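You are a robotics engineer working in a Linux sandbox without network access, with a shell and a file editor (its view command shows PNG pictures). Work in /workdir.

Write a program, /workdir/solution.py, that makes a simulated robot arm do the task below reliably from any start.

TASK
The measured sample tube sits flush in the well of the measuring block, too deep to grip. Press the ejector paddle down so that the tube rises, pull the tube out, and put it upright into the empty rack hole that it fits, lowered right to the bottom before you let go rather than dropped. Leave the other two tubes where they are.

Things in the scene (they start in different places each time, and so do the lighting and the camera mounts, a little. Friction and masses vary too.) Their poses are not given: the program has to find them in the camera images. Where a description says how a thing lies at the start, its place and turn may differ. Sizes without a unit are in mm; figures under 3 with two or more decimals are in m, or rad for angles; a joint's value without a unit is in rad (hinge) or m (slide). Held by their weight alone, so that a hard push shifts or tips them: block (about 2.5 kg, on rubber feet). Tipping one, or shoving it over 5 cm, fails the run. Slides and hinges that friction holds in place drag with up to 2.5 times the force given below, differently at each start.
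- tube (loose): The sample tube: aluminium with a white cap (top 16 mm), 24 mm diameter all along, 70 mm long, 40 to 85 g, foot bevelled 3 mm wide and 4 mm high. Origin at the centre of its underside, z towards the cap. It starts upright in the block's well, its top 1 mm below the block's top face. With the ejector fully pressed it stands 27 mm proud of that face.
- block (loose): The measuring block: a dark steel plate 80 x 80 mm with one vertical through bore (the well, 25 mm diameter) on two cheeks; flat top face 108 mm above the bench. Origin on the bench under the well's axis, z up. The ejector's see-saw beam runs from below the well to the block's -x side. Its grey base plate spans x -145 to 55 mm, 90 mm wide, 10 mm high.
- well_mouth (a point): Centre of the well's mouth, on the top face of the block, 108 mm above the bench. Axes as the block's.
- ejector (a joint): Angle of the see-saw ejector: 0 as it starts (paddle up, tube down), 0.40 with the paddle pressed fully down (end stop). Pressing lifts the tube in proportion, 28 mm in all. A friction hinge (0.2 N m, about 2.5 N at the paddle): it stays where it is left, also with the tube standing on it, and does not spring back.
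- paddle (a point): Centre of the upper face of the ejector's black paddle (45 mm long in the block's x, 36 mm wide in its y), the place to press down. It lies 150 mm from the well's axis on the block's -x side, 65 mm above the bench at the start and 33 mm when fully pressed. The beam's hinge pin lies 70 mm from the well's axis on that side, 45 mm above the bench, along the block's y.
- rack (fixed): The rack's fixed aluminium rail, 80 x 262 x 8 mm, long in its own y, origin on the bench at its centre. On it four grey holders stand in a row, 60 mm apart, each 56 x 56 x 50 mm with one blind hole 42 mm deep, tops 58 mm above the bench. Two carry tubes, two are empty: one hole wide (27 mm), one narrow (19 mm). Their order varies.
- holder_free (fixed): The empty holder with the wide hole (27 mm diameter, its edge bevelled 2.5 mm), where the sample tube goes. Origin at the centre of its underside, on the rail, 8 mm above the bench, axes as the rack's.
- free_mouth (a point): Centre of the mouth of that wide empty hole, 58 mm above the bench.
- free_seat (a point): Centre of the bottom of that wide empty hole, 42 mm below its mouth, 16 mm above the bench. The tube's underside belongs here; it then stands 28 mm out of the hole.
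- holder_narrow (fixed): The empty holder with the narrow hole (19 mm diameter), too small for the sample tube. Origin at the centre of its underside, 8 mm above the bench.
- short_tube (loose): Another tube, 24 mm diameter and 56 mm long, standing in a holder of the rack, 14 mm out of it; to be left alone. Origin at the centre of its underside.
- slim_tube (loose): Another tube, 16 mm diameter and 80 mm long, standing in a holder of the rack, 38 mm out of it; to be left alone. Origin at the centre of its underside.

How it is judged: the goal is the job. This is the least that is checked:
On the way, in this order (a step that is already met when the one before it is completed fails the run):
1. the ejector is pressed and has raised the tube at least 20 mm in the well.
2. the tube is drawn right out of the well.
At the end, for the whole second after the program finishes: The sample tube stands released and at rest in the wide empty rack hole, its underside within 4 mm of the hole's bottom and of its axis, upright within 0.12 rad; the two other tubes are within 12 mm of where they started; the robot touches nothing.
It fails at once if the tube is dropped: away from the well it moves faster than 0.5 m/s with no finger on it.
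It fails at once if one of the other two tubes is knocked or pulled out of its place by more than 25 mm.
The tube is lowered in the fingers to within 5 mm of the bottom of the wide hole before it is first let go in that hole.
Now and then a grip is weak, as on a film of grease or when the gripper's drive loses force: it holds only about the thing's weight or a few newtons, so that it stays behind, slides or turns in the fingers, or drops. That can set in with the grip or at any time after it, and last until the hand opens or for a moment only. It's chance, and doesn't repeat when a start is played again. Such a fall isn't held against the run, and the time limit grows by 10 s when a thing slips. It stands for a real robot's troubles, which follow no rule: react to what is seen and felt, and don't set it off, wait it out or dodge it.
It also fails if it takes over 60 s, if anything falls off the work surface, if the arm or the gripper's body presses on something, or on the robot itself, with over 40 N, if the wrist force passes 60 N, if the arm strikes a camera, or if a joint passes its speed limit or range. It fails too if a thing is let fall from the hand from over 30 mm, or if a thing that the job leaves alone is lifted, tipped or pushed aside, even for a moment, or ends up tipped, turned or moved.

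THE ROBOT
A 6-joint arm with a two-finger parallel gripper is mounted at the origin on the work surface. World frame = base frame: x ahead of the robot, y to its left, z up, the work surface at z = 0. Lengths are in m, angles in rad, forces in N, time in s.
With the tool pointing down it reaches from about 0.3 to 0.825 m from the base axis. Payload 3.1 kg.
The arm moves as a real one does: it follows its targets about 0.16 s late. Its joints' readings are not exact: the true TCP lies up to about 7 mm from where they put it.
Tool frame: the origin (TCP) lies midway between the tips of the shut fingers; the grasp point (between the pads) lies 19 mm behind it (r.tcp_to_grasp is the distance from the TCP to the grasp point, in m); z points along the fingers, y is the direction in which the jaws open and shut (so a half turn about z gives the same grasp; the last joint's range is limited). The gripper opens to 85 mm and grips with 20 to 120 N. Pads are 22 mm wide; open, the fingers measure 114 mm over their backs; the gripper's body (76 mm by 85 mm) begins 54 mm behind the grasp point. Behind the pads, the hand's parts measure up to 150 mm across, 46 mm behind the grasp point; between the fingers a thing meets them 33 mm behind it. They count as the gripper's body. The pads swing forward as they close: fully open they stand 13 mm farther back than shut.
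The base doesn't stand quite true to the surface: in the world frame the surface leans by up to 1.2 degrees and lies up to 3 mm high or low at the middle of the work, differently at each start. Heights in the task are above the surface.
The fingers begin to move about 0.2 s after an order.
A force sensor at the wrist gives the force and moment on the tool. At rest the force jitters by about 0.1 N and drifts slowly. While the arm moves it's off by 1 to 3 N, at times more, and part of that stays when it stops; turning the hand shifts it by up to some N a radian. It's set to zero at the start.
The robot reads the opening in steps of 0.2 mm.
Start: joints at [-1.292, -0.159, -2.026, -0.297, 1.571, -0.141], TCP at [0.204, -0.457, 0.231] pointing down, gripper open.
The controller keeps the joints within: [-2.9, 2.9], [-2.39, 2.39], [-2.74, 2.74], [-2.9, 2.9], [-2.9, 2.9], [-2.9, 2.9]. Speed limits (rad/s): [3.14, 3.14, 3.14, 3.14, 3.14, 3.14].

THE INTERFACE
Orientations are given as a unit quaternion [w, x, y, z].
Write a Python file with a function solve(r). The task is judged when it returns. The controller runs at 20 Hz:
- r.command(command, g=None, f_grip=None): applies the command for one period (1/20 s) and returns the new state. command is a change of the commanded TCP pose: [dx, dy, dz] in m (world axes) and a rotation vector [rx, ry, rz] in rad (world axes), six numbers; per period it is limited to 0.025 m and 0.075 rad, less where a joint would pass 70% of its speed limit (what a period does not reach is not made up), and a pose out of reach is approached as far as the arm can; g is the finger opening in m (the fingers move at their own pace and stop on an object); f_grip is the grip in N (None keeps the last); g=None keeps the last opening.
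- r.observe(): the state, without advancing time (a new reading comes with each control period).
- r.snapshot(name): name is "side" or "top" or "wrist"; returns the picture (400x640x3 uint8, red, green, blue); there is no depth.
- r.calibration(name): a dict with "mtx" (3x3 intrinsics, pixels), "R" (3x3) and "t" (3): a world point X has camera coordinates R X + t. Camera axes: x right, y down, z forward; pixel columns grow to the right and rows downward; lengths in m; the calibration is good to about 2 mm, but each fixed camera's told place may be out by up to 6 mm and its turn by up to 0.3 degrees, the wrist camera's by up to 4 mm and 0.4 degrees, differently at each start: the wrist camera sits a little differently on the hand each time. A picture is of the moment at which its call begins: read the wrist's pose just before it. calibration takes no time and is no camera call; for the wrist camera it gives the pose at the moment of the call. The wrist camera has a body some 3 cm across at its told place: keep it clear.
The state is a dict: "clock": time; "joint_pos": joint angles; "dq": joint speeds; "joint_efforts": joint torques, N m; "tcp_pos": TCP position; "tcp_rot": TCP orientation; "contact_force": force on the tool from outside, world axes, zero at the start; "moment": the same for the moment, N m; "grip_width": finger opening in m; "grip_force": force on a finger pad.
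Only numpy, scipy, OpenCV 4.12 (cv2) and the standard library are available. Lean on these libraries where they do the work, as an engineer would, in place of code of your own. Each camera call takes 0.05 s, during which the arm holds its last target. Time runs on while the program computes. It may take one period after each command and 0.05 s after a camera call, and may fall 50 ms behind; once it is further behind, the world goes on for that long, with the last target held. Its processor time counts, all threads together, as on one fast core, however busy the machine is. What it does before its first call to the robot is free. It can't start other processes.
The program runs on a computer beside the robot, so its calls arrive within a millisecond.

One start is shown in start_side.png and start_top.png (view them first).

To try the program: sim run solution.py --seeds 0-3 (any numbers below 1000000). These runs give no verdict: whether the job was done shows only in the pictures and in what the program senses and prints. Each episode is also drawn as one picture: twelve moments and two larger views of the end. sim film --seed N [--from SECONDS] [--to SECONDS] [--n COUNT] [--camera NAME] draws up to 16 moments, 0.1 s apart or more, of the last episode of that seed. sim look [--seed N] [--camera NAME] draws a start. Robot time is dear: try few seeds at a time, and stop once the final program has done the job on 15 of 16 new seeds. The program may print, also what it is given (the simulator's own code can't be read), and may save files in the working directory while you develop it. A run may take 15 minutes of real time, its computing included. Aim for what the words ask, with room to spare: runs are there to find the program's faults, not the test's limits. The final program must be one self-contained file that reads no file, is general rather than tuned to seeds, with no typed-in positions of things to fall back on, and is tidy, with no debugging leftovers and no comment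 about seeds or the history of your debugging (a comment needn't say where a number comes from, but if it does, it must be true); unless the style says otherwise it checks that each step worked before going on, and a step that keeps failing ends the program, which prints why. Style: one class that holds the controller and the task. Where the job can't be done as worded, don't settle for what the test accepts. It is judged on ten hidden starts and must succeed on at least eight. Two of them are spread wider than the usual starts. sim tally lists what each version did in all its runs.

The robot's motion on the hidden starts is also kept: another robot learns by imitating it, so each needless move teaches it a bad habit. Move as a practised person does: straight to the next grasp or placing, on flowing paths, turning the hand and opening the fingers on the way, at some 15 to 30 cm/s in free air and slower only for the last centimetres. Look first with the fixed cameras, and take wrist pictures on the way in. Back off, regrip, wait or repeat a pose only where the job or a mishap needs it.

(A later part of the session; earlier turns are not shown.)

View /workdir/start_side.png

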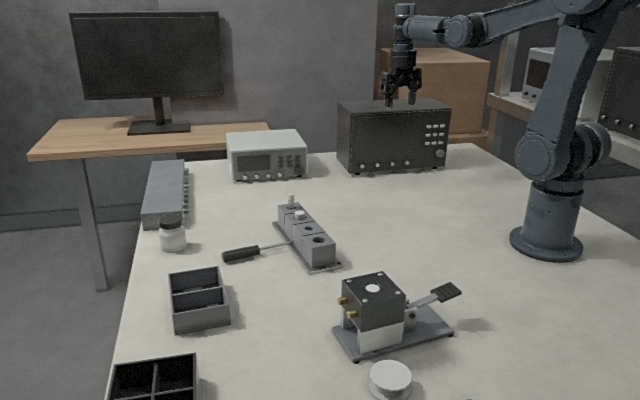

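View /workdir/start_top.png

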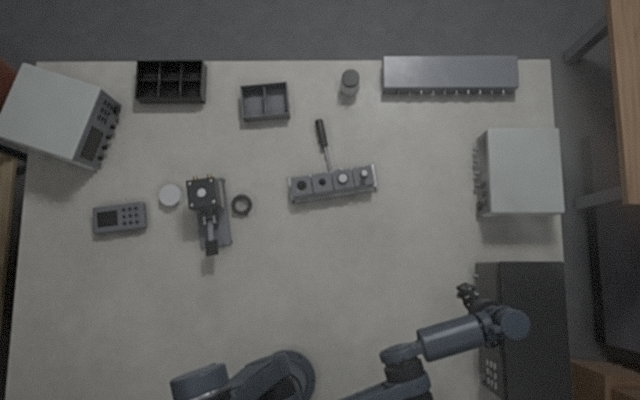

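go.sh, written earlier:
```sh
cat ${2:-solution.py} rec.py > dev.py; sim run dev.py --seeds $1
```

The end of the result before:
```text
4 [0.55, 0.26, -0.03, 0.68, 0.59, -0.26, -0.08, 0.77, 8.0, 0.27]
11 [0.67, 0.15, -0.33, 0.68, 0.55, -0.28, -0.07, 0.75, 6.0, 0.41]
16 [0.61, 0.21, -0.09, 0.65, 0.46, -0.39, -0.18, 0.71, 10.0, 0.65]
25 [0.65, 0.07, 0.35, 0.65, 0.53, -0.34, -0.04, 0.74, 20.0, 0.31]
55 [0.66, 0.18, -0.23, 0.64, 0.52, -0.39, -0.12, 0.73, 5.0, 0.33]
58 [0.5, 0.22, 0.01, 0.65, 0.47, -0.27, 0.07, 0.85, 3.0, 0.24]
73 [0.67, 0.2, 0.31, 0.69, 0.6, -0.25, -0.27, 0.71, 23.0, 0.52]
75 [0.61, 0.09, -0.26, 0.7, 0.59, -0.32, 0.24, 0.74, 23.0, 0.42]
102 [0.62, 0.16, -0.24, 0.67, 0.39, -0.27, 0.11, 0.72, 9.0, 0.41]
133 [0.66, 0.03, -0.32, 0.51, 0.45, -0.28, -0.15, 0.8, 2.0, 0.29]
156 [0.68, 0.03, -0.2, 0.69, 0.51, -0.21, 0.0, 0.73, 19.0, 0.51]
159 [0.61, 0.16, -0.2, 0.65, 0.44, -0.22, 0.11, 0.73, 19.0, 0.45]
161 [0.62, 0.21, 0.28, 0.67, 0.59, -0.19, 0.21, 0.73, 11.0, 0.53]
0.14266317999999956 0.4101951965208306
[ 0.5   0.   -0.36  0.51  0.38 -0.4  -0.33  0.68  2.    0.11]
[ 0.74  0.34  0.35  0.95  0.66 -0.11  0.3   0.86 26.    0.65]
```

```bash
cd /workdir && wc solution.py && sed -n 1,420p solution.py
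```

```bash
cd /workdir && sed -n '421,$p' solution.py
```

```bash
cd /workdir && cat t5.py rec.py go.sh; sim tally
```

```text
 1155  6651 55722 solution.py
"""Eject the sample tube from the measuring block and stand it in the rack's wide hole."""
import itertools
from collections import Counter, deque, namedtuple

import cv2
import numpy as np
from scipy import interpolate, ndimage, optimize
from scipy.spatial.transform import Rotation

DT = 0.05
LAG = 0.14  # s by which the arm trails a slow target
GAMMA = 2.2  # edges lie truest in linear light
UP = np.array([0.0, 0.0, 1.0])

# Sizes of the things, in m. A pose is (x, y, z, yaw).
TUBE_RADIUS, TUBE_LENGTH, CAP_LENGTH = 0.012, 0.070, 0.016
WELL_MOUTH = np.array([0.0, 0.0, 0.108])
TUBE_PROUD = 0.027
PADDLE = np.array([-0.150, 0.0, 0.065])
PADDLE_STROKE, PADDLE_SLOPE, PADDLE_THICKNESS = 0.032, 0.2, 0.004
SCREW_OFFSET, SCREW_RADIUS = 0.031, 0.0042
SLOTS = np.array([-0.09, -0.03, 0.03, 0.09])
HOLDER_TOP, HOLE_DEPTH = 0.058, 0.042
SHORT_CAP, SLIM_CAP = (0.072, 0.012), (0.096, 0.008)  # height, radius

# The arm's links, in m.
SHOULDER_HEIGHT, SIDE_OFFSET, WRIST_LINK, TOOL_LENGTH = 0.234, 0.070, 0.208, 0.2325
PAD_HALF_WIDTH = 0.011

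# How the job is done.
FAST, NEAR, WARY, CREEP = 0.28, 0.048, 0.028, 0.011  # m/s
ACCEL, TURN_RATE = 0.8, 1.25  # m/s^2, rad/s
GRIP_FORCE, MAX_GRIP = 50.0, 120.0  # N
JAWS_WIDE, JAWS_OPEN, JAWS_RELEASE, JAWS_EMPTY = 0.085, 0.044, 0.038, 0.015
TIP_CLEARANCE = 0.005  # between the finger tips and the block's top face
TRAVEL_HEIGHT = 0.20  # of the TCP, clear of everything also with the tube in the hand
SLANT = np.pi / 4  # of the hand, to take up a lying tube
TRIES = 4

Camera = namedtuple("Camera", "mtx R t")
Rack = namedtuple("Rack", "short slim wide narrow")


class Hold(namedtuple("Hold", "foot lean")):
    """The held tube in the tool frame: its underside, and its angle about the jaws' axis."""

    @property
    def down(self):
        return np.array([np.sin(self.lean), 0.0, np.cos(self.lean)])

    @property
    def end_on(self):
        """Whether the tube is about in line with the fingers."""
        return abs(self.lean) < 0.4


class Failure(Exception):
    """A step that can't be completed."""


class Slip(Exception):
    """The tube is not where it should be, and has to be looked for."""


# ---------------------------------------------------------------- geometry

def unit(v):
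    return v / np.maximum(np.linalg.norm(v, axis=-1, keepdims=True), 1e-12)


def wrap(angle, period=2 * np.pi):
    return (angle + period / 2) % period - period / 2


def ease(u):
    u = np.clip(u, 0, 1)
    return u * u * (3 - 2 * u)


def bearing(v):
    return np.arctan2(v[1], v[0])


def place(points, pose):
    """Points of a thing's own frame, given the thing's pose."""
    c, s = np.cos(pose[3]), np.sin(pose[3])
    return np.asarray(points) @ np.array([[c, s, 0], [-s, c, 0], [0, 0, 1]]) + pose[:3]


def unplace(points, pose):
    """World points in a thing's own frame."""
    return place(points - pose[:3], (0, 0, 0, -pose[3]))


def heading(yaw):
    return np.array([np.cos(yaw), np.sin(yaw), 0.0])


def hand_rotation(yaw, pitch):
    """The hand pointing down, its camera side facing yaw, the fingers swung that way by pitch."""
    return Rotation.from_euler("yxz", [pitch, np.pi, yaw])


def within_reach(position, rotation):
    """Whether the arm can take a pose with room to spare at its joints and above the bench."""
    x, _, z = rotation.as_matrix().T
    wrist = position - TOOL_LENGTH * z
    azimuth = bearing(wrist) - np.arcsin(min(1, SIDE_OFFSET / np.hypot(*wrist[:2])))
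    link = unit(np.cross(z, heading(azimuth + np.pi / 2)))
    forearm_end = wrist - WRIST_LINK * link
    out, height = forearm_end @ heading(azimuth), forearm_end[2]
    return (x @ link > np.cos(2.5) and out > 0.09 and height > 0.16
            and 0.17 < np.hypot(out, height - SHOULDER_HEIGHT) < 0.675)


def pad_setback(opening):
    """How far the pads' tips stand behind the TCP at an opening."""
    return np.interp(opening, (0, 0.024, 0.044, 0.070, 0.085), (0, 0.001, 0.004, 0.009, 0.013))


def hand_points(opening):
    """Points on the hand in the tool frame: fingers, links, body and camera."""
    fingers, links = opening / 2 + 0.011, opening / 4 + 0.05
    parts = [patch(-0.011, 0.011, -fingers, fingers, z, 0.011) for z in (-0.012, -0.03)]
    parts += [patch(-0.02, 0.02, -links, links, z, 0.01) for z in (-0.055, -0.07)]
    parts += [patch(-0.04, 0.04, -0.04, 0.04, z, 0.02) for z in np.arange(-0.073, -0.24, -0.02)]
    parts += [patch(0.06, 0.10, -0.007, 0.033, z, 0.02) for z in (-0.123, -0.163)]
    return np.vstack(parts)


def project(cam, points):
    p = (points @ cam.R.T + cam.t) @ cam.mtx.T
    return p[..., :2] / p[..., 2:]


def eye(cam):
    return -cam.R.T @ cam.t


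def back_project(cam, pixels, height):
    rays = np.c_[pixels, np.ones(len(pixels))] @ np.linalg.inv(cam.mtx).T @ cam.R
    return eye(cam) + rays * (height - eye(cam)[2]) / rays[:, 2:]


def patch(x0, x1, y0, y1, z, step):
    x, y = np.meshgrid(np.arange(x0, x1 + 1e-6, step), np.arange(y0, y1 + 1e-6, step))
    return np.c_[x.ravel(), y.ravel(), np.full(x.size, z)]


def rounded_path(points, radii):
    """Points about 1 mm apart along a polyline whose corners are rounded, with a soft run-out."""
    points = np.array(points)
    legs = np.diff(points, axis=0)
    room = 0.5 * np.linalg.norm(legs, axis=1)
    room[[0, -1]] *= 1.9
    curve = [points[:1]]
    for i, (corner, radius) in enumerate(zip(points[1:-1], radii)):
        before = unit(legs[i]) * min(radius, room[i])
        after = unit(legs[i + 1]) * min(radius, room[i + 1])
        controls = corner + np.array([-before, -0.15 * before, 0.4 * after, after])
        curve.append(interpolate.BPoly(controls[:, None], [0, 1])(np.linspace(0, 1, 80)))
    curve = np.vstack(curve + [points[-1:]])
    arc = np.r_[0, np.cumsum(np.linalg.norm(np.diff(curve, axis=0), axis=1))]
    even = np.linspace(0, arc[-1], max(5, int(arc[-1] / 0.001)))
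    return np.column_stack([np.interp(even, arc, c) for c in curve.T])


def time_path(path, speed, first, last):
    """Times at which to pass a path's points, within the speed and acceleration limits."""
    step = max(np.linalg.norm(path[1] - path[0]), 1e-6)
    bend = np.linalg.norm(np.gradient(np.gradient(path, axis=0), axis=0), axis=1) / step ** 2
    bend = ndimage.uniform_filter1d(bend, 7)
    v = np.minimum(speed, np.sqrt(ACCEL / np.maximum(bend, 1e-6)))
    v[0], v[-1] = first, last
    gain = 2 * ACCEL * step * np.arange(len(v))
    square = np.minimum.accumulate(v ** 2 - gain) + gain
    square = np.minimum.accumulate((square + gain)[::-1])[::-1] - gain
    v = np.sqrt(np.maximum(square, 1e-8))
    return np.r_[0, np.cumsum(2 * step / (v[1:] + v[:-1]))]


# ---------------------------------------------------------------- edge models
# One row per edge point: position, tangent, outward direction and polarity
# (1: brighter outside, -1: darker outside, 0: either).

def line_edge(a, b, outward, polarity, step=0.003):
    a, b = np.array(a, float), np.array(b, float)
    n = max(2, round(np.linalg.norm(b - a) / step))
    points = a + (b - a) * ((np.arange(n) + 0.5) / n)[:, None]
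    return np.c_[points, np.tile(np.r_[unit(b - a), outward, polarity], (n, 1))]


def circle_edge(centre, radius, polarity, n=32, arc=(0, 2 * np.pi)):
    a = arc[0] + (np.arange(n) + 0.5) / n * (arc[1] - arc[0])
    out = np.c_[np.cos(a), np.sin(a), np.zeros(n)]
    return np.c_[centre + radius * out, np.cross(UP, out), out, np.full(n, polarity)]


def box_edge(x0, x1, y0, y1, z, polarity, step=0.003):
    return np.vstack([line_edge((x0, y0, z), (x1, y0, z), (0, -1, 0), polarity, step),
                      line_edge((x0, y1, z), (x1, y1, z), (0, 1, 0), polarity, step),
                      line_edge((x0, y0, z), (x0, y1, z), (-1, 0, 0), polarity, step),
                      line_edge((x1, y0, z), (x1, y1, z), (1, 0, 0), polarity, step)])


def moved_edges(edges, rotation, shift):
    turned = rotation.apply(edges[:, :9].reshape(-1, 3)).reshape(-1, 9)
    return np.c_[turned[:, :3] + shift, turned[:, 3:], edges[:, 9]]


def paddle_edges(viewpoint):
    """Outline of the raised paddle from a viewpoint in the block's frame."""
    edges = box_edge(-0.0225, 0.0225, -0.018, 0.018, 0, 1, 0.002)
    tilt = Rotation.from_euler("y", PADDLE_SLOPE)
    towards = tilt.inv().apply(viewpoint - PADDLE) - edges[:, :3]
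    edges[(towards * edges[:, 6:9]).sum(1) > 0, 2] -= PADDLE_THICKNESS
    return moved_edges(edges, tilt, PADDLE)


def plate_edges():
    """The block's top face with its four bright screws."""
    screws = [circle_edge(WELL_MOUTH + (x, y, 0.001), SCREW_RADIUS, -1, 12)
              for x, y in itertools.product((-SCREW_OFFSET, SCREW_OFFSET), repeat=2)]
    return np.vstack([box_edge(-0.04, 0.04, -0.04, 0.04, WELL_MOUTH[2], 1)] + screws)


def rack_edges(rack):
    """The holders' tops, the two empty holes and the short tube's cap."""
    edges = [box_edge(-0.028, 0.028, y - 0.028, y + 0.028, HOLDER_TOP, 0, 0.005) for y in SLOTS]
    edges += [circle_edge((0, SLOTS[rack.wide], HOLDER_TOP - 0.0015), 0.014, 1, 40),
              circle_edge((0, SLOTS[rack.narrow], HOLDER_TOP - 0.001), 0.0095, 1, 20),
              circle_edge((0, SLOTS[rack.short], SHORT_CAP[0]), SHORT_CAP[1], -1, 20)]
    return np.vstack(edges)


FOOT, GROOVE, CAP, SIDES = slice(0, 16), slice(16, 48), slice(16, 64), slice(64, None)


def tube_edges(foot, axis, viewpoint):
    """What shows of the tube from a viewpoint: foot, groove below the cap, rim of the cap, sides."""
    offset = viewpoint - foot
    front = unit(offset - (offset @ axis) * axis)
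    near, far = (-1.25, 1.25), (np.pi - 1.25, np.pi + 1.25)

    def arc(height, span, polarity=0, radius=0.0117):
        edges = circle_edge((0, 0, height), radius, polarity, 16, span)
        edges[:, 6:9] = UP
        return edges

    groove = TUBE_LENGTH - CAP_LENGTH
    edges = [arc(0.004, near), arc(groove - 0.002, near, -1), arc(groove, near, 1),
             arc(TUBE_LENGTH, far if offset @ axis > TUBE_LENGTH else near, 0, 0.011)]
    edges += [line_edge((0, s * TUBE_RADIUS, 0.006), (0, s * TUBE_RADIUS, TUBE_LENGTH - 0.002),
                        (0, s, 0), 0) for s in (-1, 1)]
    frame = Rotation.from_matrix(np.column_stack([front, np.cross(axis, front), axis]))
    return moved_edges(np.vstack(edges), frame, foot)


def pad_edges(opening):
    """Outline of the fully open pads in the tool frame, as the wrist camera sees it."""
    x, z, edges = 0.0095, -0.015, []
    for side in (-1, 1):
        y, inward = side * opening / 2, (0, -side, 0)
        edges += [line_edge((x, y + side * 0.0005, z), (x, y + side * 0.0045, z), UP, 1, 0.0004),
                  line_edge((0.008, y, z), (-0.006, y, z), inward, 1, 0.001),
                  line_edge((-x, y, z - 0.004), (-x, y, z - 0.020), inward, 1, 0.0015)]
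    return np.vstack(edges)


# ---------------------------------------------------------------- vision

def log_grey(image):
    return np.log(cv2.cvtColor(image, cv2.COLOR_RGB2GRAY).astype(np.float32) + 15)


def sample(image, pixels):
    return ndimage.map_coordinates(image, [pixels[..., 1], pixels[..., 0]], order=1, mode="nearest")


def correlation(a, b):
    return unit(a - a.mean(-1, keepdims=True)) @ unit(b - b.mean())


def in_frame(pixels, margin=4):
    return ((pixels > margin) & (pixels < np.array([640, 400]) - margin)).all(-1)


def outline(cam, edges, to_world=np.asarray):
    """Pixels and outward image normals of a model's edge points."""
    pixels = project(cam, to_world(edges[:, :3]))
    along = project(cam, to_world(edges[:, :3] + 1e-4 * edges[:, 3:6])) - pixels
    out = project(cam, to_world(edges[:, :3] + 1e-4 * edges[:, 6:9])) - pixels
    normals = unit(along[:, ::-1] * [1, -1])
    return pixels, normals * np.sign((normals * out).sum(1, keepdims=True))


def signed(slope, polarity):
    return np.where(polarity == 0, abs(slope), slope * polarity)


def gradient(grey, blur=1.2):
    smooth = cv2.GaussianBlur(grey, (0, 0), blur)
    return cv2.Sobel(smooth, -1, 1, 0), cv2.Sobel(smooth, -1, 0, 1)


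def edge_support(slopes, pixels, normals, polarity):
    """How well a picture's gradient agrees with each of a set of outlines, from -1 to 1."""
    u, v = np.moveaxis(np.clip(pixels, 0, (639, 399)).round().astype(int), -1, 0)
    slope = slopes[0][v, u] * normals[..., 0] + slopes[1][v, u] * normals[..., 1]
    return np.tanh(signed(slope, polarity) / 0.25).mean(-1)


def search_shift(grey, cam, edges, pose, reach, depths):
    """Coarse search for a model, across the line of sight and at some depths along it."""
    centre = place(edges[:, :3].mean(0), pose)
    sight = unit(centre - eye(cam))
    distance = np.linalg.norm(centre - eye(cam))
    span = np.arange(-1, 1.001, 2.5 * distance / cam.mtx[0, 0] / reach) * reach
    shifts = np.array([x * cam.R[0] + y * cam.R[1] for x in span for y in span])
    moves = project(cam, centre + shifts) - project(cam, centre)
    edges = edges[::1 + len(edges) // 130]
    poses = [pose + np.r_[depth * sight, 0] for depth in depths]
    views = [outline(cam, edges, lambda p, q=q: place(p, q)) for q in poses]
    pixels, normals = (np.array(part)[:, None] for part in zip(*views))
    score = edge_support(gradient(grey), pixels + moves[:, None], normals, edges[:, 9])
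    i, j = np.unravel_index(score.argmax(), score.shape)
    return poses[i] + np.r_[shifts[j], 0]


def fit_edges(grey, cam, edges, start, spread, transform=place, reaches=(5, 3, 2)):
    """Refine a model's parameters on the nearest picture edges.

    Returns the parameters and the share of the model's points in view that lie on an edge."""
    params, spread = np.array(start, float), np.array(spread)
    for reach in reaches:
        pixels, normals = outline(cam, edges, lambda p: transform(p, params))
        steps = np.arange(-reach - 1, reach + 1.01, 0.5)
        profile = np.exp(GAMMA * sample(grey, pixels[:, None] + steps[:, None] * normals[:, None]))
        slope = (profile[:, 4:] - profile[:, :-4]) / profile.mean(1, keepdims=True) / GAMMA
        slope = signed(slope, edges[:, 9:])
        peak = slope.argmax(1)
        inner = np.clip(peak, 1, slope.shape[1] - 2)
        a, b, c = (slope[np.arange(len(peak)), inner + k] for k in (-1, 0, 1))
        found = (peak == inner) & (b > 0.06) & in_frame(pixels)
        offset = steps[inner + 2] + 0.25 * (a - c) / np.minimum(a - 2 * b + c, -1e-6)
        targets = pixels + np.where(found, offset, 0)[:, None] * normals

        def misfit(x):
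            return ((project(cam, transform(edges[:, :3], x)) - targets) * normals).sum(1)

        def residuals(x):
            return np.r_[misfit(x)[found], 0.3 * (x - start) / spread]

        params = optimize.least_squares(residuals, params, x_scale=spread, loss="cauchy",
                                        f_scale=0.25 * reach, max_nfev=6).x
    return params, np.sum(found & (abs(misfit(params)) < 1)) / max(in_frame(pixels).sum(), len(edges) / 3)


def find_caps(grey, cam):
    """Pixels of the most marked small bright spots within the arm's reach."""
    size = cam.mtx[0, 0] * 0.007 / eye(cam)[2]
    disc = cv2.getStructuringElement(cv2.MORPH_ELLIPSE, (int(5.4 * size) | 1,) * 2)
    spots = cv2.morphologyEx(cv2.GaussianBlur(grey, (0, 0), 0.65 * size), cv2.MORPH_TOPHAT, disc)
    spots = cv2.GaussianBlur(spots, (0, 0), 0.65 * size)
    v, u = np.nonzero((spots == cv2.dilate(spots, disc)) & (spots > 0.05))
    pixels = np.c_[u, v][np.argsort(-spots[v, u])]
    where = back_project(cam, pixels, 0.08)
    radius = np.hypot(where[:, 0], where[:, 1])
    return pixels[(radius > 0.28) & (radius < 0.9) & (where[:, 0] > 0.15)][:48]


def refine_on_bench(score, pose):
    """The nearby pose on the bench with the best score(pose), and that score."""
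    start = pose[[0, 1, 3]]
    simplex = np.vstack([start, start + np.diag([0.002, 0.002, 0.03])])
    best = optimize.minimize(lambda p: -score(np.insert(p, 2, 0)), start, method="Nelder-Mead",
                             options=dict(initial_simplex=simplex, xatol=2e-3, fatol=2e-3))
    return np.insert(best.x, 2, 0), -best.fun


def find_block(grey, cam, caps):
    """The block's pose and the match's score, from a picture taken from above."""
    # Five bright spots, the cap and the screws, each matched by itself so that glare doesn't matter.
    spot = patch(-1, 1, -1, 1, 0, 0.25)
    look = ndimage.gaussian_filter((np.linalg.norm(spot, axis=1) < 0.65).reshape(9, 9) * 1.0, 1).ravel()
    screws = [0.007 * spot + (x, y, 0) for x, y in itertools.product((-SCREW_OFFSET, SCREW_OFFSET), repeat=2)]
    face = np.array([0.018 * spot] + screws) + WELL_MOUTH

    def match(pose):
        return correlation(sample(grey, project(cam, place(face, pose))), look).mean()

    guesses = [max((np.r_[cap[:2], 0, yaw] for yaw in np.arange(0, np.pi / 2, 0.13)), key=match)
               for cap in back_project(cam, caps, WELL_MOUTH[2])]
    pose, quality = max((refine_on_bench(match, guess) for guess in sorted(guesses, key=match)[-3:]),
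                        key=lambda found: found[1])
    # The face is the same every quarter turn: the paddle and the base plate tell which.
    base = box_edge(-0.145, 0.055, -0.045, 0.045, 0.010, 1, 0.005)
    edges = np.vstack([paddle_edges(PADDLE + UP), base[(base[:, 0] < -0.06) & (abs(base[:, 1]) > 0.022)]])
    poses = [np.r_[pose[:3], wrap(pose[3] + quarter * np.pi / 2 + nudge)]
             for quarter in range(4) for nudge in (-0.02, 0, 0.02)]
    views = [outline(cam, edges, lambda p, q=q: place(p, q)) for q in poses]
    score = edge_support(gradient(grey), *map(np.array, zip(*views)), edges[:, 9])
    return poses[score.argmax()], quality


def find_rack(grey, cam, caps):
    """The rack's pose, what is in which holder and the match's score, from above."""
    tops = patch(-0.024, 0.024, -0.114, 0.114, HOLDER_TOP, 0.003)
    pitch = SLOTS[1] - SLOTS[0]

    def appearance(pose, short, slim):
        pixels, look = project(cam, place(tops, pose)), np.zeros(len(tops))
        for k in set(range(4)) - {short, slim}:
            look[np.hypot(tops[:, 0], tops[:, 1] - SLOTS[k]) < 0.011] = -0.7
        for k, (height, radius) in ((short, SHORT_CAP), (slim, SLIM_CAP)):
            gap = back_project(cam, pixels, height) - place((0, SLOTS[k], height), pose)
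            look[np.linalg.norm(gap, axis=1) < radius] = 1
        return look

    def match(pose, look):
```

```text
        return correlation(sample(grey, project(cam, place(tops, pose))), look)

    options = [(0.0, np.zeros(4), 0, 1)]
    for a, b in itertools.product(back_project(cam, caps, SHORT_CAP[0])[:, :2],
                                  back_project(cam, caps, SLIM_CAP[0])[:, :2]):
        apart = np.linalg.norm(b - a)
        n = round(apart / pitch)
        if 1 <= n <= 3 and abs(apart - n * pitch) < 0.008:
            along = (b - a) / apart
            for k in range(4 - n):
                centre = (a + b - along * (SLOTS[k] + SLOTS[k + n])) / 2
                pose = np.r_[centre, 0, np.arctan2(-along[0], along[1])]
                options.append((match(pose, appearance(pose, k, k + n)), pose, k, k + n))
    _, pose, short, slim = max(options, key=lambda option: option[0])
    look = appearance(pose, short, slim)
    pose, score = refine_on_bench(lambda p: match(p, look), pose)

    def shade(k, radius):
        ring = circle_edge((0, SLOTS[k], HOLDER_TOP), radius, 0)[:, :3]
        return sample(grey, project(cam, place(ring, pose))).mean()

    narrow, wide = sorted(set(range(4)) - {short, slim},
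                          key=lambda k: shade(k, 0.022) - shade(k, 0.0115))
    return pose, Rack(short, slim, wide, narrow), score


def cap_height(grey, cam, base):
    """How far the cap of an upright tube stands above a point, or None if none is seen there."""
    away = bearing(base - eye(cam))
    edges = circle_edge(base, 0.011, -1, 24, (away - 1.7, away + 1.7))
    heights = np.arange(-0.002, 0.045, 0.001)
    pixels = project(cam, edges[:, :3] + heights[:, None, None] * UP)
    score = edge_support(gradient(grey), pixels, outline(cam, edges)[1], edges[:, 9])
    return heights[score > score.max() - 0.05].mean() if score.max() > 0.55 else None


def cap_shows(grey, cam, top):
    """Whether a picture from above has a white cap at a point."""
    inner, outer = (sample(grey, project(cam, circle_edge(top, r, 0)[:, :3])).mean()
                    for r in (0.005, 0.022))
    return inner - outer > 0.15


def slid_hold(grey, cam, hold):
    """The hold after any slide between the pads, seen at the cap. cam is in the tool frame."""
    edges = tube_edges(hold.foot, -hold.down, eye(cam))[CAP]
    slides = np.arange(-0.015, 0.0201, 0.001)
    pixels = project(cam, edges[:, :3] + slides[:, None, None] * hold.down)
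    score = edge_support(gradient(grey, 0.8), pixels, outline(cam, edges)[1], edges[:, 9])
    unchanged = abs(slides) < (0.0035 if hold.end_on else 0.0015)
    if score.max() < max(0.5, score[unchanged].max() + 0.15):
        return hold
    return hold._replace(foot=hold.foot + slides[score.argmax()] * hold.down)


def turned_hold(grey, cam, hold):
    """The hold after any turn between the pads, seen at the foot. cam is in the tool frame."""
    edges = tube_edges(hold.foot, -hold.down, eye(cam))[FOOT]
    angles = np.linspace(-0.3, 0.3, 31)
    turns = Rotation.from_euler("y", angles[:, None]).as_matrix().transpose(0, 2, 1)
    # It turns about the middle of the gripped length.
    pivot = hold.foot - (hold.foot @ hold.down + TUBE_LENGTH) / 2 * hold.down
    pixels = project(cam, (edges[:, :3] - pivot) @ turns + pivot)
    score = edge_support(gradient(grey, 0.8), pixels, outline(cam, edges)[1], edges[:, 9])
    best = score.argmax()
    if score[best] < 0.7 or score[abs(angles) < 0.05].max() > 0.35:
        return hold
    return Hold((hold.foot - pivot) @ turns[best] + pivot, hold.lean + angles[best])


def find_loose_tube(grey, cam, spot, reach, known_axis=None):
    """The middle and the axis of the tube, lying or standing near a spot on its support, or None."""
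    span = np.arange(-reach, reach + 1e-6, 0.0015)
    shifts = np.array([(x, y, 0) for x in span for y in span])
    axes = [UP] + [heading(yaw) for yaw in np.arange(0, 2 * np.pi, np.pi / 30)]
    slopes, options = gradient(grey, 0.8), []
    for axis in axes if known_axis is None else [known_axis]:
        middle = spot + UP * (TUBE_LENGTH / 2 if axis[2] else TUBE_RADIUS)
        edges = tube_edges(middle - axis * TUBE_LENGTH / 2, axis, eye(cam))
        pixels, normals = outline(cam, edges)
        pixels = pixels + (project(cam, middle + shifts) - project(cam, middle))[:, None]
        # Every part must show: sides alone, or a dark line alone, are found on many things.
        parts = [np.arange(len(edges))[part][::2] for part in (GROOVE, SIDES, slice(None))]
        score = np.prod([np.maximum(0, edge_support(slopes, pixels[:, i], normals[i], edges[i, 9]))
                         for i in parts], axis=0) ** (1 / 3)
        options.append((score.max(), middle + shifts[score.argmax()], axis))
    score, middle, axis = max(options, key=lambda option: option[0])
    length = project(cam, middle + np.linspace(-0.028, 0.032, 20)[:, None] * axis)
    light = axis[2] or np.percentile(sample(grey, length), 20) > np.median(grey[:240]) - 0.7
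    return (middle, axis) if light and score > (0.6 if known_axis is None else 0.45) else None


# ---------------------------------------------------------------- the robot and its task

class TubeTransfer:
    """Holds the motion controller, the estimates of the scene and the steps of the job."""

    def __init__(self, robot):
        self.robot = robot
        self.state = robot.observe()
        x, _, z = self.rotation.as_matrix().T
        self.target = self.position
        self.attitude = np.array([bearing(x), np.arcsin(x[2])])  # yaw, pitch
        self.home = self.target, self.attitude[0]
        self.history = deque([np.r_[self.state["clock"], self.target]], maxlen=7)
        self.drift, self.nudge = np.zeros(3), np.zeros(3)
        self.opening, self.grip = None, GRIP_FORCE
        self.mount_error = np.zeros(3)
        self.overview = self.clutter = self.block = self.rack_pose = self.rack = None
        self.sightings = Counter()
        self.rack_score = 0.0
        self.proud = None  # how far the tube was last seen to stand out of the well or the hole
        self.hold = self.placing_yaw = None
        self.disturbed = False  # whether the tube may have moved between the pads

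    # -- sensing

    @property
    def position(self):
        return np.array(self.state["tcp_pos"])

    @property
    def rotation(self):
        return Rotation.from_quat(self.state["tcp_rot"], scalar_first=True)

    @property
    def force(self):
        return np.array(self.state["contact_force"])

    @property
    def foot(self):
        """Where the underside of the held tube is."""
        return self.position + self.rotation.apply(self.hold.foot)

    def camera(self, name):
        told = self.robot.calibration(name)
        cam = Camera(*(np.array(told[key]) for key in Camera._fields))
        if name == "wrist":
            cam = cam._replace(t=cam.t + cam.R @ self.rotation.apply(self.mount_error))
        return cam

    def picture(self, name):
        self.state = self.robot.observe()
        cam = self.camera(name)
        return log_grey(self.robot.snapshot(name)), cam

    def in_tool_frame(self, cam):
        return cam._replace(R=cam.R @ self.rotation.as_matrix(), t=cam.R @ self.position + cam.t)

    def wrist_sees(self, point, within):
        """Whether a point is near the wrist camera and in the part of its view clear of the hand."""
        cam = self.camera("wrist")
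        u, v = project(cam, point)
        return np.linalg.norm(point - eye(cam)) < within and 90 < u < 550 and 55 < v < 228

    def locate(self, name, view, edges, pose, yaw_spread=0.03):
        """A pose improved by a wrist picture, or the old one if the thing isn't recognised."""
        spread = (0.01, 0.01, 0.004, yaw_spread)
        found, share = pose, 0
        if self.sightings[name]:
            found, share = fit_edges(*view, edges, pose, spread)
        if share < 0.55:
            start = search_shift(*view, edges, pose, 0.022, (-0.012, -0.004, 0.004, 0.012))
            found, share = fit_edges(*view, edges, start, spread)
        if share < 0.45:
            return pose
        self.sightings[name] += 1
        return found

    def look_at_paddle(self):
        def update(view):
            edges = paddle_edges(unplace(eye(view[1]), self.block))
            self.block = self.locate("paddle", view, edges, self.block, 0.003)
        wanted = not self.sightings["plate"] and self.wrist_sees(place(PADDLE, self.block), 0.32)
        return update if wanted else None

    def look_at_well(self):
        def update(view):
            self.block = self.locate("plate", view, plate_edges(), self.block)
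            if np.linalg.norm((eye(view[1]) - self.well())[:2]) > 0.04:
                self.proud = cap_height(*view, self.well())
        return update if self.wrist_sees(self.well(), 0.3) else None

    def look_at_rack(self):
        def update(view):
            self.rack_pose = self.locate("rack", view, rack_edges(self.rack), self.rack_pose)
        return update if self.wrist_sees(self.hole(), 0.33) else None

    def look_at_hold(self):
        def update(view):
            if self.state["grip_width"] < JAWS_EMPTY:
                return
            grey, cam = view[0], self.in_tool_frame(view[1])
            before, self.hold = self.hold, slid_hold(grey, cam, self.hold)
            self.disturbed |= self.hold is not before
            if self.disturbed and self.hold.end_on:
                self.hold = turned_hold(grey, cam, self.hold)
        clear = self.foot[2] > self.bench_level() + self.skyline(self.foot[None], 0.02)[0] + 0.02
        return update if clear and (self.disturbed or self.wrist_sees(self.hole(), 0.36)) else None

    def sees_tube_in(self, mouth):
        """From above the well or the hole: whether the tube stands in it. Notes how far it is out."""
        view = self.picture("wrist")
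        if mouth == self.well:
            self.block = self.locate("plate", view, plate_edges(), self.block)
        else:
            self.rack_pose = self.locate("rack", view, rack_edges(self.rack), self.rack_pose)
        self.proud = cap_height(*view, mouth())
        return self.proud is not None

    def feel_hold(self):
        """Whether the grip is firm. Squeezes harder when it isn't; raises Slip if the tube is gone."""
        if self.state["grip_width"] < JAWS_EMPTY:
            raise Slip("the tube has left the fingers")
        firm = self.state["grip_force"] > 0.6 * GRIP_FORCE
        if not firm:
            self.grip, self.disturbed = MAX_GRIP, True
        return firm

    def watch_hold(self):
        """feel_hold for moves that go on even if the grip is weak."""
        self.feel_hold()

    # -- the scene

    def well(self, height=0.0, back=0.0):
        return place(WELL_MOUTH + (-back, 0, height), self.block)

    def hole(self, height=0.0):
        return place((0, SLOTS[self.rack.wide], HOLDER_TOP + height), self.rack_pose)

    def skyline(self, points, margin):
        """Height above the bench of the block and the rack, widened by a margin, under points."""
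        boxes = [(self.block, -0.145, 0.055, -0.045, 0.045, 0.010),
                 (self.block, -0.175, -0.04, -0.02, 0.02, PADDLE[2]),
                 (self.block, -0.04, 0.045, -0.04, 0.04, WELL_MOUTH[2]),
                 (self.rack_pose, -0.04, 0.04, -0.131, 0.131, 0.008),
                 (self.rack_pose, -0.028, 0.028, -0.118, 0.118, HOLDER_TOP)]
        for y, (top, r) in ((SLOTS[self.rack.short], SHORT_CAP), (SLOTS[self.rack.slim], SLIM_CAP)):
            boxes.append((self.rack_pose, -r, r, y - r, y + r, top))
        height = np.zeros(len(points))
        for pose, x0, x1, y0, y1, top in boxes:
            x, y, _ = unplace(points, pose).T
            inside = (x > x0 - margin) & (x < x1 + margin) & (y > y0 - margin) & (y < y1 + margin)
            height = np.maximum(height, top * inside)
        return height

    def bench_level(self):
        return np.mean([self.block[2]] + [self.rack_pose[2]] * bool(self.sightings["rack"]))

    def headroom(self, position, yaw, pitch, opening=JAWS_OPEN):
        """The hand's least height above the block and the rack in a pose, negative out of reach."""
        rotation = hand_rotation(yaw, pitch)
        if not all(within_reach(position + up * UP, rotation) for up in (0, 0.12)):
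            return -1.0
        points = position + rotation.apply(hand_points(opening))
        return np.min(points[:, 2] - self.bench_level() - self.skyline(points, 0.008))

    # -- motion

    def step(self, position=None, attitude=None, free=True):
        """Command a pose for one period.

        Joint friction leaves the arm some mm off its target. In free air, feedback takes that
        out along the axes on which the hand is nearly still."""
        trim = self.drift + self.nudge
        trim_turn = np.zeros(3)
        before = hand_rotation(*self.attitude)
        if free and len(self.history) == self.history.maxlen:
            past = np.array(self.history)
            due = [np.interp(self.state["clock"] - LAG, past[:, 0], c) for c in past[:, 1:].T]
            speed = np.ptp(past[:, 1:], axis=0) / np.ptp(past[:, 0])
            error = np.clip(due - self.position, -0.006, 0.006) / (1 + (speed / 0.04) ** 2)
            self.drift = np.clip(self.drift + 0.06 * error, -0.015, 0.015)
            self.nudge = 0.6 * self.nudge + 0.2 * error
            if attitude is None or np.allclose(attitude, self.attitude):
                trim_turn = 0.05 * np.clip((before * self.rotation.inv()).as_rotvec(), -0.015, 0.015)
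        move = np.zeros(3) if position is None else position - self.target
        move *= min(1, 0.022 / max(np.linalg.norm(move), 1e-9))
        self.target = self.target + move
        if attitude is not None:
            turn = attitude - self.attitude
            self.attitude = self.attitude + turn * min(1, 0.072 / max(np.linalg.norm(turn), 1e-9))
        turn = (hand_rotation(*self.attitude) * before.inv()).as_rotvec()
        command = np.r_[move + self.drift + self.nudge - trim, turn + trim_turn]
        self.state = self.robot.command(command, self.opening, self.grip)
        self.history.append(np.r_[self.state["clock"], self.target])

    def wait(self, done, seconds, free=True):
        """Hold the pose until done(), for some seconds at most."""
        deadline = self.state["clock"] + seconds
        while not done() and self.state["clock"] < deadline:
            self.step(free=free)
        return done()

    def settle(self):
        self.wait(lambda: np.linalg.norm(self.position - self.target) < 0.003, 0.7)

    def glide(self, via, goal, attitude=None, first=0.0, last=0.0, looks=(), watch=None):
        """Flow past the corners in via, each (point, rounding), to goal().

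        The goal is followed as pictures improve it, and the hand turns to attitude on the way.
        Each of looks returns what to do with a wrist picture if it wants one. watch is called
        every period, and ends the move by returning True."""
        planned = goal()
        path = rounded_path([self.target, *(p for p, _ in via), planned], [r for _, r in via])
< truncated lines 307-456 >
...eside the raised tube: grip it, draw it out and carry it to the wide hole."""
        for _ in range(TRIES):
            if not (self.sightings["plate"] or self.sightings["paddle"]):
                raise Slip("the wrist camera does not find the block")
            if self.proud is None or self.proud > 0.021:
                break
            self.rise(0.06)
            self.press_paddle()
        else:
            raise Failure("pressing the paddle does not raise the tube")
        self.wait(lambda: np.linalg.norm((self.position - self.well())[:2]) < 0.0045, 0.5)
        if not any(self.draw_out() for _ in range(TRIES)):
            raise Failure("the grip stays weak")
        self.placing_yaw = self.attitude[0]
        self.glide([(self.target + 0.04 * UP, 0.06), (self.tube_over_hole(0.085), 0.07)],
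                   lambda: self.tube_over_hole(0.010), first=0.18, last=NEAR,
                   looks=[self.look_at_rack, self.look_at_hold], watch=self.watch_hold)

    def draw_out(self):
        """Grip and lift. If the grip feels weak while the well still guides the tube, go back."""
        self.close_on_tube(self.well(TUBE_PROUD - TUBE_LENGTH), UP)
        gripped_at = self.target

        def guided():
            return self.target[2] < gripped_at[2] + 0.035

        if self.feel_hold():
            self.rise(0.05, last=0.18, watch=lambda: not self.feel_hold() and guided())
        if not guided():
            return True
        self.opening = JAWS_RELEASE
        while self.target[2] > gripped_at[2] + 1e-4:
            self.step(gripped_at, free=False)
        self.open_hand(JAWS_RELEASE)
        self.settle()
        return False

    def tube_over_hole(self, height):
        """Where the TCP is when the held tube's foot is at a height above the wide hole's mouth."""
        return self.hole(height) - hand_rotation(self.placing_yaw, -self.hold.lean).apply(self.hold.foot)

    def seat_tube(self):
        """Lower the tube, from just above the wide hole, until it stands on the bottom."""
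        for attempt, offset in enumerate([(0, 0), (0, 0), (4, 0), (-4, 0), (0, 4), (0, -4)]):
            aside = place(np.r_[offset, 0] / 1000, (0, 0, 0, self.placing_yaw))
            doubt = attempt > 0 or not self.sightings["rack"]
            if doubt:
                self.disturbed = True
                self.rise(self.hole(0.05)[2] - self.foot[2], watch=self.watch_hold)
                self.settle()
            if doubt or abs(self.attitude[1] + self.hold.lean) > 0.04:
                self.glide([], lambda: self.tube_over_hole(0.010) + aside, (self.placing_yaw, -self.hold.lean),
                           looks=[self.look_at_rack, self.look_at_hold], watch=self.watch_hold)
                self.settle()
            pace = NEAR if self.hold.end_on and not self.disturbed else WARY
            self.push_down(lambda: self.tube_over_hole(-HOLE_DEPTH) + aside, 0.012, pace,
                           yielding=True, watch=self.watch_hold)
            short = self.foot[2] - self.hole(-HOLE_DEPTH)[2]
            if short < (0.020 if attempt else 0.010):
                return
        raise Failure("the tube does not go down into the hole")

    def release(self):
        """Let go, draw back, and see that the tube stands at the bottom of the hole."""
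        self.open_hand(JAWS_RELEASE)
        goal = self.target + 0.055 * unit(UP - self.rotation.apply(UP))
        self.glide([], lambda: goal)
        if abs(self.attitude[1]) > 0.1:
            self.glide([], lambda: self.hole(0.065), (self.attitude[0], 0))
        self.wait(lambda: np.linalg.norm(self.position - self.target) < 0.008, 0.5)
        if not self.sees_tube_in(self.hole) or abs(self.proud - (TUBE_LENGTH - HOLE_DEPTH)) > 0.009:
            raise Slip("the tube is not seen at the bottom of the hole")

    # -- after a slip

    def recover(self):
        """Find the tube again and bring it to the wide hole."""
        self.open_hand()
        for mouth in (self.well, self.hole):
            if np.linalg.norm((self.position - mouth())[:2]) < 0.05 and self.retake(mouth):
                return
        self.travel(lambda: self.home[0], (self.home[1], 0))
        view = self.picture("top")
        for mouth in (self.well, self.hole):
            if cap_shows(*view, mouth(TUBE_PROUD)) and self.retake(mouth):
                return
        for spot in self.changed_spots(view[0]):
            found = self.inspect(spot)
            if found:
                self.pick_up(*found)
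                return self.bring_to_hole()
        raise Slip("the fallen tube is not to be seen")

    def retake(self, mouth):
        """If the tube stands in the well or in the hole, grip it there and carry on."""
        attitude = (self.block[3], 0)
        turned = np.abs(self.attitude - attitude).max() > 0.2
        if turned or np.linalg.norm((self.target - mouth())[:2]) > 0.05:
            self.travel(lambda: np.r_[mouth()[:2], TRAVEL_HEIGHT - 0.02], attitude)
        if not 0.044 < self.target[2] - mouth()[2] < 0.1 or np.linalg.norm((self.target - mouth())[:2]) > 0.005:
            self.glide([], lambda: mouth(0.055), attitude)
        self.settle()
        if not self.sees_tube_in(mouth):
            return False
        self.glide([], lambda: mouth(TIP_CLEARANCE + 0.001))
        if mouth == self.well:
            self.fetch_from_well()
        else:
            self.placing_yaw = self.attitude[0]
            self.close_on_tube(mouth(self.proud - TUBE_LENGTH), UP)
        return True

    def changed_spots(self, grey):
        """Where the top picture differs most from the first one, as points on the support there."""
        first, cam = self.overview
        change = cv2.GaussianBlur(grey - first, (0, 0), 1.2)
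        change = abs(change - cv2.blur(change, (61, 61)))
        for point in np.linspace((-0.165, 0, 0.05), (-0.04, 0, 0.05), 12).tolist() + [WELL_MOUTH]:
            cv2.circle(change, project(cam, place(point, self.block)).round().astype(int), 10, 0, -1)
        change = cv2.GaussianBlur(np.minimum(change, 0.25), (0, 0), 5)
        v, u = np.nonzero((change == cv2.dilate(change, np.ones((25, 25)))) & (change > 0.065))
        spots = []
        for pixel in np.c_[u, v][np.argsort(-change[v, u])]:
            for height in (WELL_MOUTH[2], HOLDER_TOP, 0.0):
                spot = back_project(cam, pixel[None], height + TUBE_RADIUS)
                if self.skyline(spot, 0)[0] == height:
                    break
            x, y, _ = spot[0]
            if x > 0.25 and np.hypot(x, y) < 0.85 and np.linalg.norm((x, y) - self.home[0][:2]) > 0.15:
                spots.append(np.array([x, y, height + self.bench_level()]))
        # The pressed ejector's glints and shadows have changed too, so spots near it come last.
        beam = place((-0.13, 0, 0), self.block)
        return sorted(spots[:4], key=lambda spot: np.linalg.norm((spot - beam)[:2]) < 0.12)

    def inspect(self, spot):
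        """Look down on a spot: the middle and the axis of the tube there, or None."""
        yaw = bearing(spot)
        hover = spot - 0.05 * heading(yaw) * (np.hypot(*spot[:2]) > 0.38)
        self.travel(lambda: np.r_[hover[:2], max(0.15, spot[2] + 0.11)], (yaw, 0))
        found = find_loose_tube(*self.picture("wrist"), spot, 0.027)
        buried = found and self.skyline(found[0][None], 0)[0] + self.bench_level() > found[0][2]
        return None if buried else found

    def bare(self, points):
        """Under which of the points the first top picture shows nothing but bench."""
        grey, cam = self.overview
        if self.clutter is None:
            self.clutter = ndimage.maximum_filter(ndimage.gaussian_gradient_magnitude(grey, 1.5), 3)
        return sample(self.clutter, project(cam, points * [1, 1, 0])) < 0.025

    def slanted_grasp(self, middle, axis):
        """The TCP and the yaw for taking a lying tube by its cap, or None if there is no room."""
        tcp, yaw = middle + (TUBE_LENGTH / 2 - 0.013) * axis - 0.003 * UP, bearing(-axis)
        yaw = bearing(tcp) + wrap(yaw - bearing(tcp))
        if self.headroom(tcp, yaw, SLANT) < 0.003:
            return None
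        points = tcp + hand_rotation(yaw, SLANT).apply(hand_points(JAWS_OPEN))
        low = (points[:, 2] < self.bench_level() + 0.05) & (np.linalg.norm(points - tcp, axis=1) > 0.05)
        return (tcp, yaw) if self.bare(points[low]).all() else None

    def pick_up(self, middle, axis):
        """Take up a loose tube so that it can be put upright."""
        if axis[2]:
            top = middle + (TUBE_LENGTH / 2 + TIP_CLEARANCE - TUBE_PROUD) * UP
            self.glide([(np.r_[top[:2], self.target[2]], 0.05)], lambda: top)
            self.settle()
            return self.close_on_tube(middle - TUBE_LENGTH / 2 * UP, UP)
        for _ in range(TRIES):
            grasp = self.slanted_grasp(middle, axis)
            if grasp:
                return self.grip_lying(middle, axis, *grasp, SLANT)
            found = self.inspect(self.lay_in_the_open(middle, axis))
            if not found:
                raise Slip("the tube is not where it was laid")
            middle, axis = found
        raise Failure("there is no room to take the tube up")

    def grip_lying(self, middle, axis, tcp, yaw, pitch, endwise=False):
        """Close in on a lying tube, feel for its support with the finger tips, and grip."""
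        self.opening, size = (JAWS_WIDE, TUBE_LENGTH) if endwise else (JAWS_OPEN, 2 * TUBE_RADIUS)
        fingers = hand_rotation(yaw, pitch).apply(UP)
        standoff = tcp - 0.06 * fingers + 0.015 * UP
        self.travel(lambda: np.r_[standoff[:2], max(0.16, standoff[2] + 0.02)], (yaw, pitch))
        self.glide([], lambda: standoff)
        self.settle()
        closer = find_loose_tube(*self.picture("wrist"), middle - TUBE_RADIUS * UP, 0.01, axis)
        if not closer:
            raise Slip("the tube is not where it was seen")
        # An error in height misleads the view along the hand's heading, less so across it.
        jaws = heading(yaw + np.pi / 2)
        shift = (closer[0] - middle) @ jaws * jaws if pitch else closer[0] - middle
        tcp, middle = tcp + shift, middle + shift
        self.glide([], lambda: tcp + 0.032 * UP, last=WARY)
        lowest = PAD_HALF_WIDTH * np.sin(pitch) - pad_setback(self.opening) * np.cos(pitch)
        touch = np.r_[tcp[:2], middle[2] - TUBE_RADIUS + lowest]
        if not self.push_down(lambda: touch, 0.015, WARY) or self.position[2] > touch[2] + 0.014:
            raise Slip("the fingers do not get down beside the tube")
        if self.position[2] < touch[2] + 0.005:
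            middle = middle + (self.position[2] - touch[2]) * UP
        swing = (pad_setback(self.opening) - pad_setback(size)) * np.cos(pitch)
        self.step(np.r_[self.target[:2], self.position[2] + swing + 0.001], free=False)
        self.close_on_tube(middle - TUBE_LENGTH / 2 * axis, axis, size)

    def upright_grasp(self, middle, axis):
        """The TCP and the yaw for lifting a lying tube with the hand upright, and whether endwise."""
        def room(grasp):
            tcp, yaw, endwise = grasp
            opening = JAWS_WIDE if endwise else JAWS_OPEN
            points = hand_points(opening)
            fingers = place(points[points[:, 2] > -0.02], np.r_[tcp, yaw])
            headroom = self.headroom(tcp, yaw, 0, opening)
            return min(headroom, 0.002) + 0.003 * self.bare(fingers).mean() - 0.002 * endwise

        along, across = (bearing(middle) + wrap(bearing(axis) + turn - bearing(middle), np.pi)
                         for turn in (0, np.pi / 2))
        low = middle - 0.010 * UP
        grasps = [(low + shift * axis, along, False) for shift in (0, 0.012, -0.012, 0.024, -0.024)]
        grasps += [(low + shift * heading(across), across, True) for shift in (0, 0.005, -0.005)]
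        best = max(grasps, key=room)
        if room(best) < -0.012:
            raise Failure("the tube lies where the fingers can't get at it")
        return best

    def lay_in_the_open(self, middle, axis):
        """Move a tube that lies awkwardly to where a slanted hand gets at it. Returns that spot."""
        tcp, yaw, endwise = self.upright_grasp(middle, axis)
        around = patch(-0.05, 0.05, -0.05, 0.05, 0, 0.01)
        options = [(spot, wrap(bearing(spot) + side * np.pi / 2 - bearing(axis)))
                   for spot in patch(0.39, 0.66, -0.36, 0.36, self.bench_level() + TUBE_RADIUS, 0.03)
                   for side in (-1, 1)]
        options.sort(key=lambda option: np.linalg.norm(option[0] - middle) + 0.1 * abs(option[1]))
        for spot, turn in options:
            new_yaw = yaw + turn
            if (not self.skyline(spot[None], 0.06)[0] and self.bare(spot + around).all()
                    and self.headroom(spot, new_yaw, 0, JAWS_WIDE) > 0
                    and abs(new_yaw - bearing(spot)) < 2.4
                    and self.slanted_grasp(spot, heading(bearing(axis) + turn))):
                break
        else:
            raise Failure("there is no clear place to lay the tube")
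        self.grip_lying(middle, axis, tcp, yaw, 0, endwise)
        down = spot + place(np.r_[tcp[:2], self.position[2]] - middle, (0, 0, 0, turn))
        self.travel(lambda: np.r_[down[:2], 0.16], (new_yaw, 0), watch=self.watch_hold)
        self.glide([], lambda: down + 0.015 * UP, last=WARY, watch=self.watch_hold)
        self.push_down(lambda: down + 0.002 * UP, 0.02, WARY, watch=self.watch_hold)
        self.open_hand(JAWS_WIDE if endwise else JAWS_OPEN)
        return spot - TUBE_RADIUS * UP

    def bring_to_hole(self):
        """Turn the held tube upright on the way to the wide hole, from a side with room for the hand."""
        def merit(yaw):
            seated = self.hole(-HOLE_DEPTH) - hand_rotation(yaw, -self.hold.lean).apply(self.hold.foot)
            return min(self.headroom(seated, yaw, -self.hold.lean), 0.008) - 0.001 * abs(yaw - self.attitude[0])

        self.placing_yaw = max(bearing(self.hole()) + np.arange(-2.2, 2.21, 0.1), key=merit)
        self.travel(lambda: self.tube_over_hole(0.07), (self.placing_yaw, -self.hold.lean),
                    looks=[self.look_at_rack, self.look_at_hold], watch=self.watch_hold)
        self.glide([], lambda: self.tube_over_hole(0.010), last=WARY,
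                   looks=[self.look_at_rack], watch=self.watch_hold)

    def run(self):
        self.survey()
        self.press_paddle()
        self.confirm_rack()
        for fetch in [self.fetch_from_well] + [self.recover] * TRIES:
            try:
                fetch()
                self.seat_tube()
                self.release()
                return
            except Slip as why:
                print(f"{why} at {self.state['clock']:.1f} s")
        raise Failure("the tube could not be recovered")


def solve(r):
    try:
        TubeTransfer(r).run()
    except Failure as why:
        print("stopped:", why)
```

```text
from u import *
k=load('g0')['top'][1];cam=Camera(k['mtx'],k['R'],k['t']);A=[];O=[]
for s in range(3,163):
    im=cv2.imread(f'looks/top_{s}.png')[...,::-1].copy();g=log_grey(im)
    c=find_caps(g,cam);b,q=find_block(g,cam,c);p,r,q2=find_rack(g,cam,c)
    rk=[np.linalg.norm(c-project(cam,x),axis=1).argmin() for x in(place(WELL_MOUTH,b),place((0,SLOTS[r.short],.072),p),place((0,SLOTS[r.slim],.096),p))]
    sh=lambda k,rad:sample(g,project(cam,place(circle_edge((0,SLOTS[k],.058),rad,0)[:,:3],p))).mean()
    A.append([b[0],b[1],b[3],q,p[0],p[1],wrap(p[3],np.pi),q2,max(rk),(sh(r.wide,.022)-sh(r.wide,.0115))-(sh(r.narrow,.022)-sh(r.narrow,.0115))])
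    if q2<.66 or q<.7 or abs(b[3])>.5:print(s,np.round(A[-1],2).tolist())
t=time.process_time();c=find_caps(g,cam);find_block(g,cam,c);find_rack(g,cam,c);print(time.process_time()-t,find_block(g,cam,np.delete(c,rk[0],0))[1]);np.set_printoptions(precision=2);print(np.min(A,0),np.max(A,0),sep='\n')

import pickle as _p, os as _o, time as _t
class _Rec:
    def __init__(s,r): s.r=r;s.L=[];s.S=[];s.tcp_to_grasp=r.tcp_to_grasp
    def observe(s): return s.r.observe()
    def calibration(s,n): return s.r.calibration(n)
    def command(s,c,g=None,f=None):
        st=s.r.command(c,g,f);s.L.append((st,np.array(c),g));return st
    def snapshot(s,n):
        st=s.r.observe();k=s.r.calibration(n);im=s.r.snapshot(n);s.S.append((n,st,k,im));return im
def _w(name,fmt):
    f=getattr(TubeTransfer,name)
    def g(self,*a,**k):
        o=f(self,*a,**k)
        m=fmt(self,a,o)
        if m is not None:print('%.2f'%self.state['clock'],name,m)
        return o
    setattr(TubeTransfer,name,g)
_m=lambda v:(np.array(v)*1e3).round(1).tolist()
_w('survey',lambda s,a,o:(_m(s.mount_error),s.block.round(2).tolist(),s.rack_pose.round(2).tolist(),round(float(s.rack_score),2)))
_w('push_down',lambda s,a,o:(o,_m(s.position-a[0]())))
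_w('close_on_tube',lambda s,a,o:(_m(s.rotation.inv().apply(a[0]-s.position)),s.proud,dict(s.sightings)))
_w('feel_hold',lambda s,a,o:None if o and s.grip<100 else (round(s.state['grip_force']),_m([s.state['grip_width']])))
_w('seat_tube',lambda s,a,o:(_m(s.foot-s.hole(-HOLE_DEPTH)),_m(s.hold.foot),round(float(s.hold.lean),2),dict(s.sightings)))
_w('release',lambda s,a,o:'OK')
_w('retake',lambda s,a,o:(o,s.proud))
_w('inspect',lambda s,a,o:(_m(a[0]),o and (_m(o[0]),_m(o[1]))))
_w('lay_in_the_open',lambda s,a,o:_m(o))
_w('bring_to_hole',lambda s,a,o:s.attitude)
_solve=solve
def solve(r):
    q=_Rec(r)
    try:_solve(q)
    finally:
        tag='%06d'%(int(abs(q.S[0][1]['joint_pos']).sum()*1e7+q.L[-1][0]['clock']*100)%1000000);print('TAG',tag,'T',q.L[-1][0]['clock'])
        _p.dump(dict(L=q.L,S=q.S),open(f'/workdir/data/r{tag}.pkl','wb'))
cat ${2:-solution.py} rec.py > dev.py; sim run dev.py --seeds $1
version 1, grab.py: 1 runs, on seeds 0; peak wrist force 0 N, highest fall 0 mm, largest shift of a thing to be left alone 0 mm
version 2, ex.py: 3 runs, on seeds 0,6,25; peak wrist force 60 N, highest fall 0 mm, largest shift of a thing to be left alone 0 mm
version 3, dev.py: 1 runs, on seeds 0; peak wrist force 20 N, highest fall 0 mm, largest shift of a thing to be left alone 0 mm
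version 4, dev.py: 4 runs, on seeds 0-3; peak wrist force 41 N, highest fall 0 mm, largest shift of a thing to be left alone 0 mm
version 5, dev.py: 3 runs, on seeds 4-6; peak wrist force 18 N, highest fall 0 mm, largest shift of a thing to be left alone 0 mm
version 6, dev.py: 1 runs, on seeds 6; peak wrist force 27 N, highest fall 96 mm, largest shift of a thing to be left alone 0 mm
version 7, dev.py: 4 runs, on seeds 6-9; peak wrist force 62 N, highest fall 130 mm, largest shift of a thing to be left alone 0 mm
version 8, dev.py: 1 runs, on seeds 10; peak wrist force 21 N, highest fall 10 mm, largest shift of a thing to be left alone 0 mm
version 9, dev.py: 4 runs, on seeds 9,11-13; peak wrist force 21 N, highest fall 119 mm, largest shift of a thing to be left alone 4 mm
version 10, dev.py: 1 runs, on seeds 9; peak wrist force 21 N, highest fall 118 mm, largest shift of a thing to be left alone 0 mm
The program as it stands hasn't run.
```

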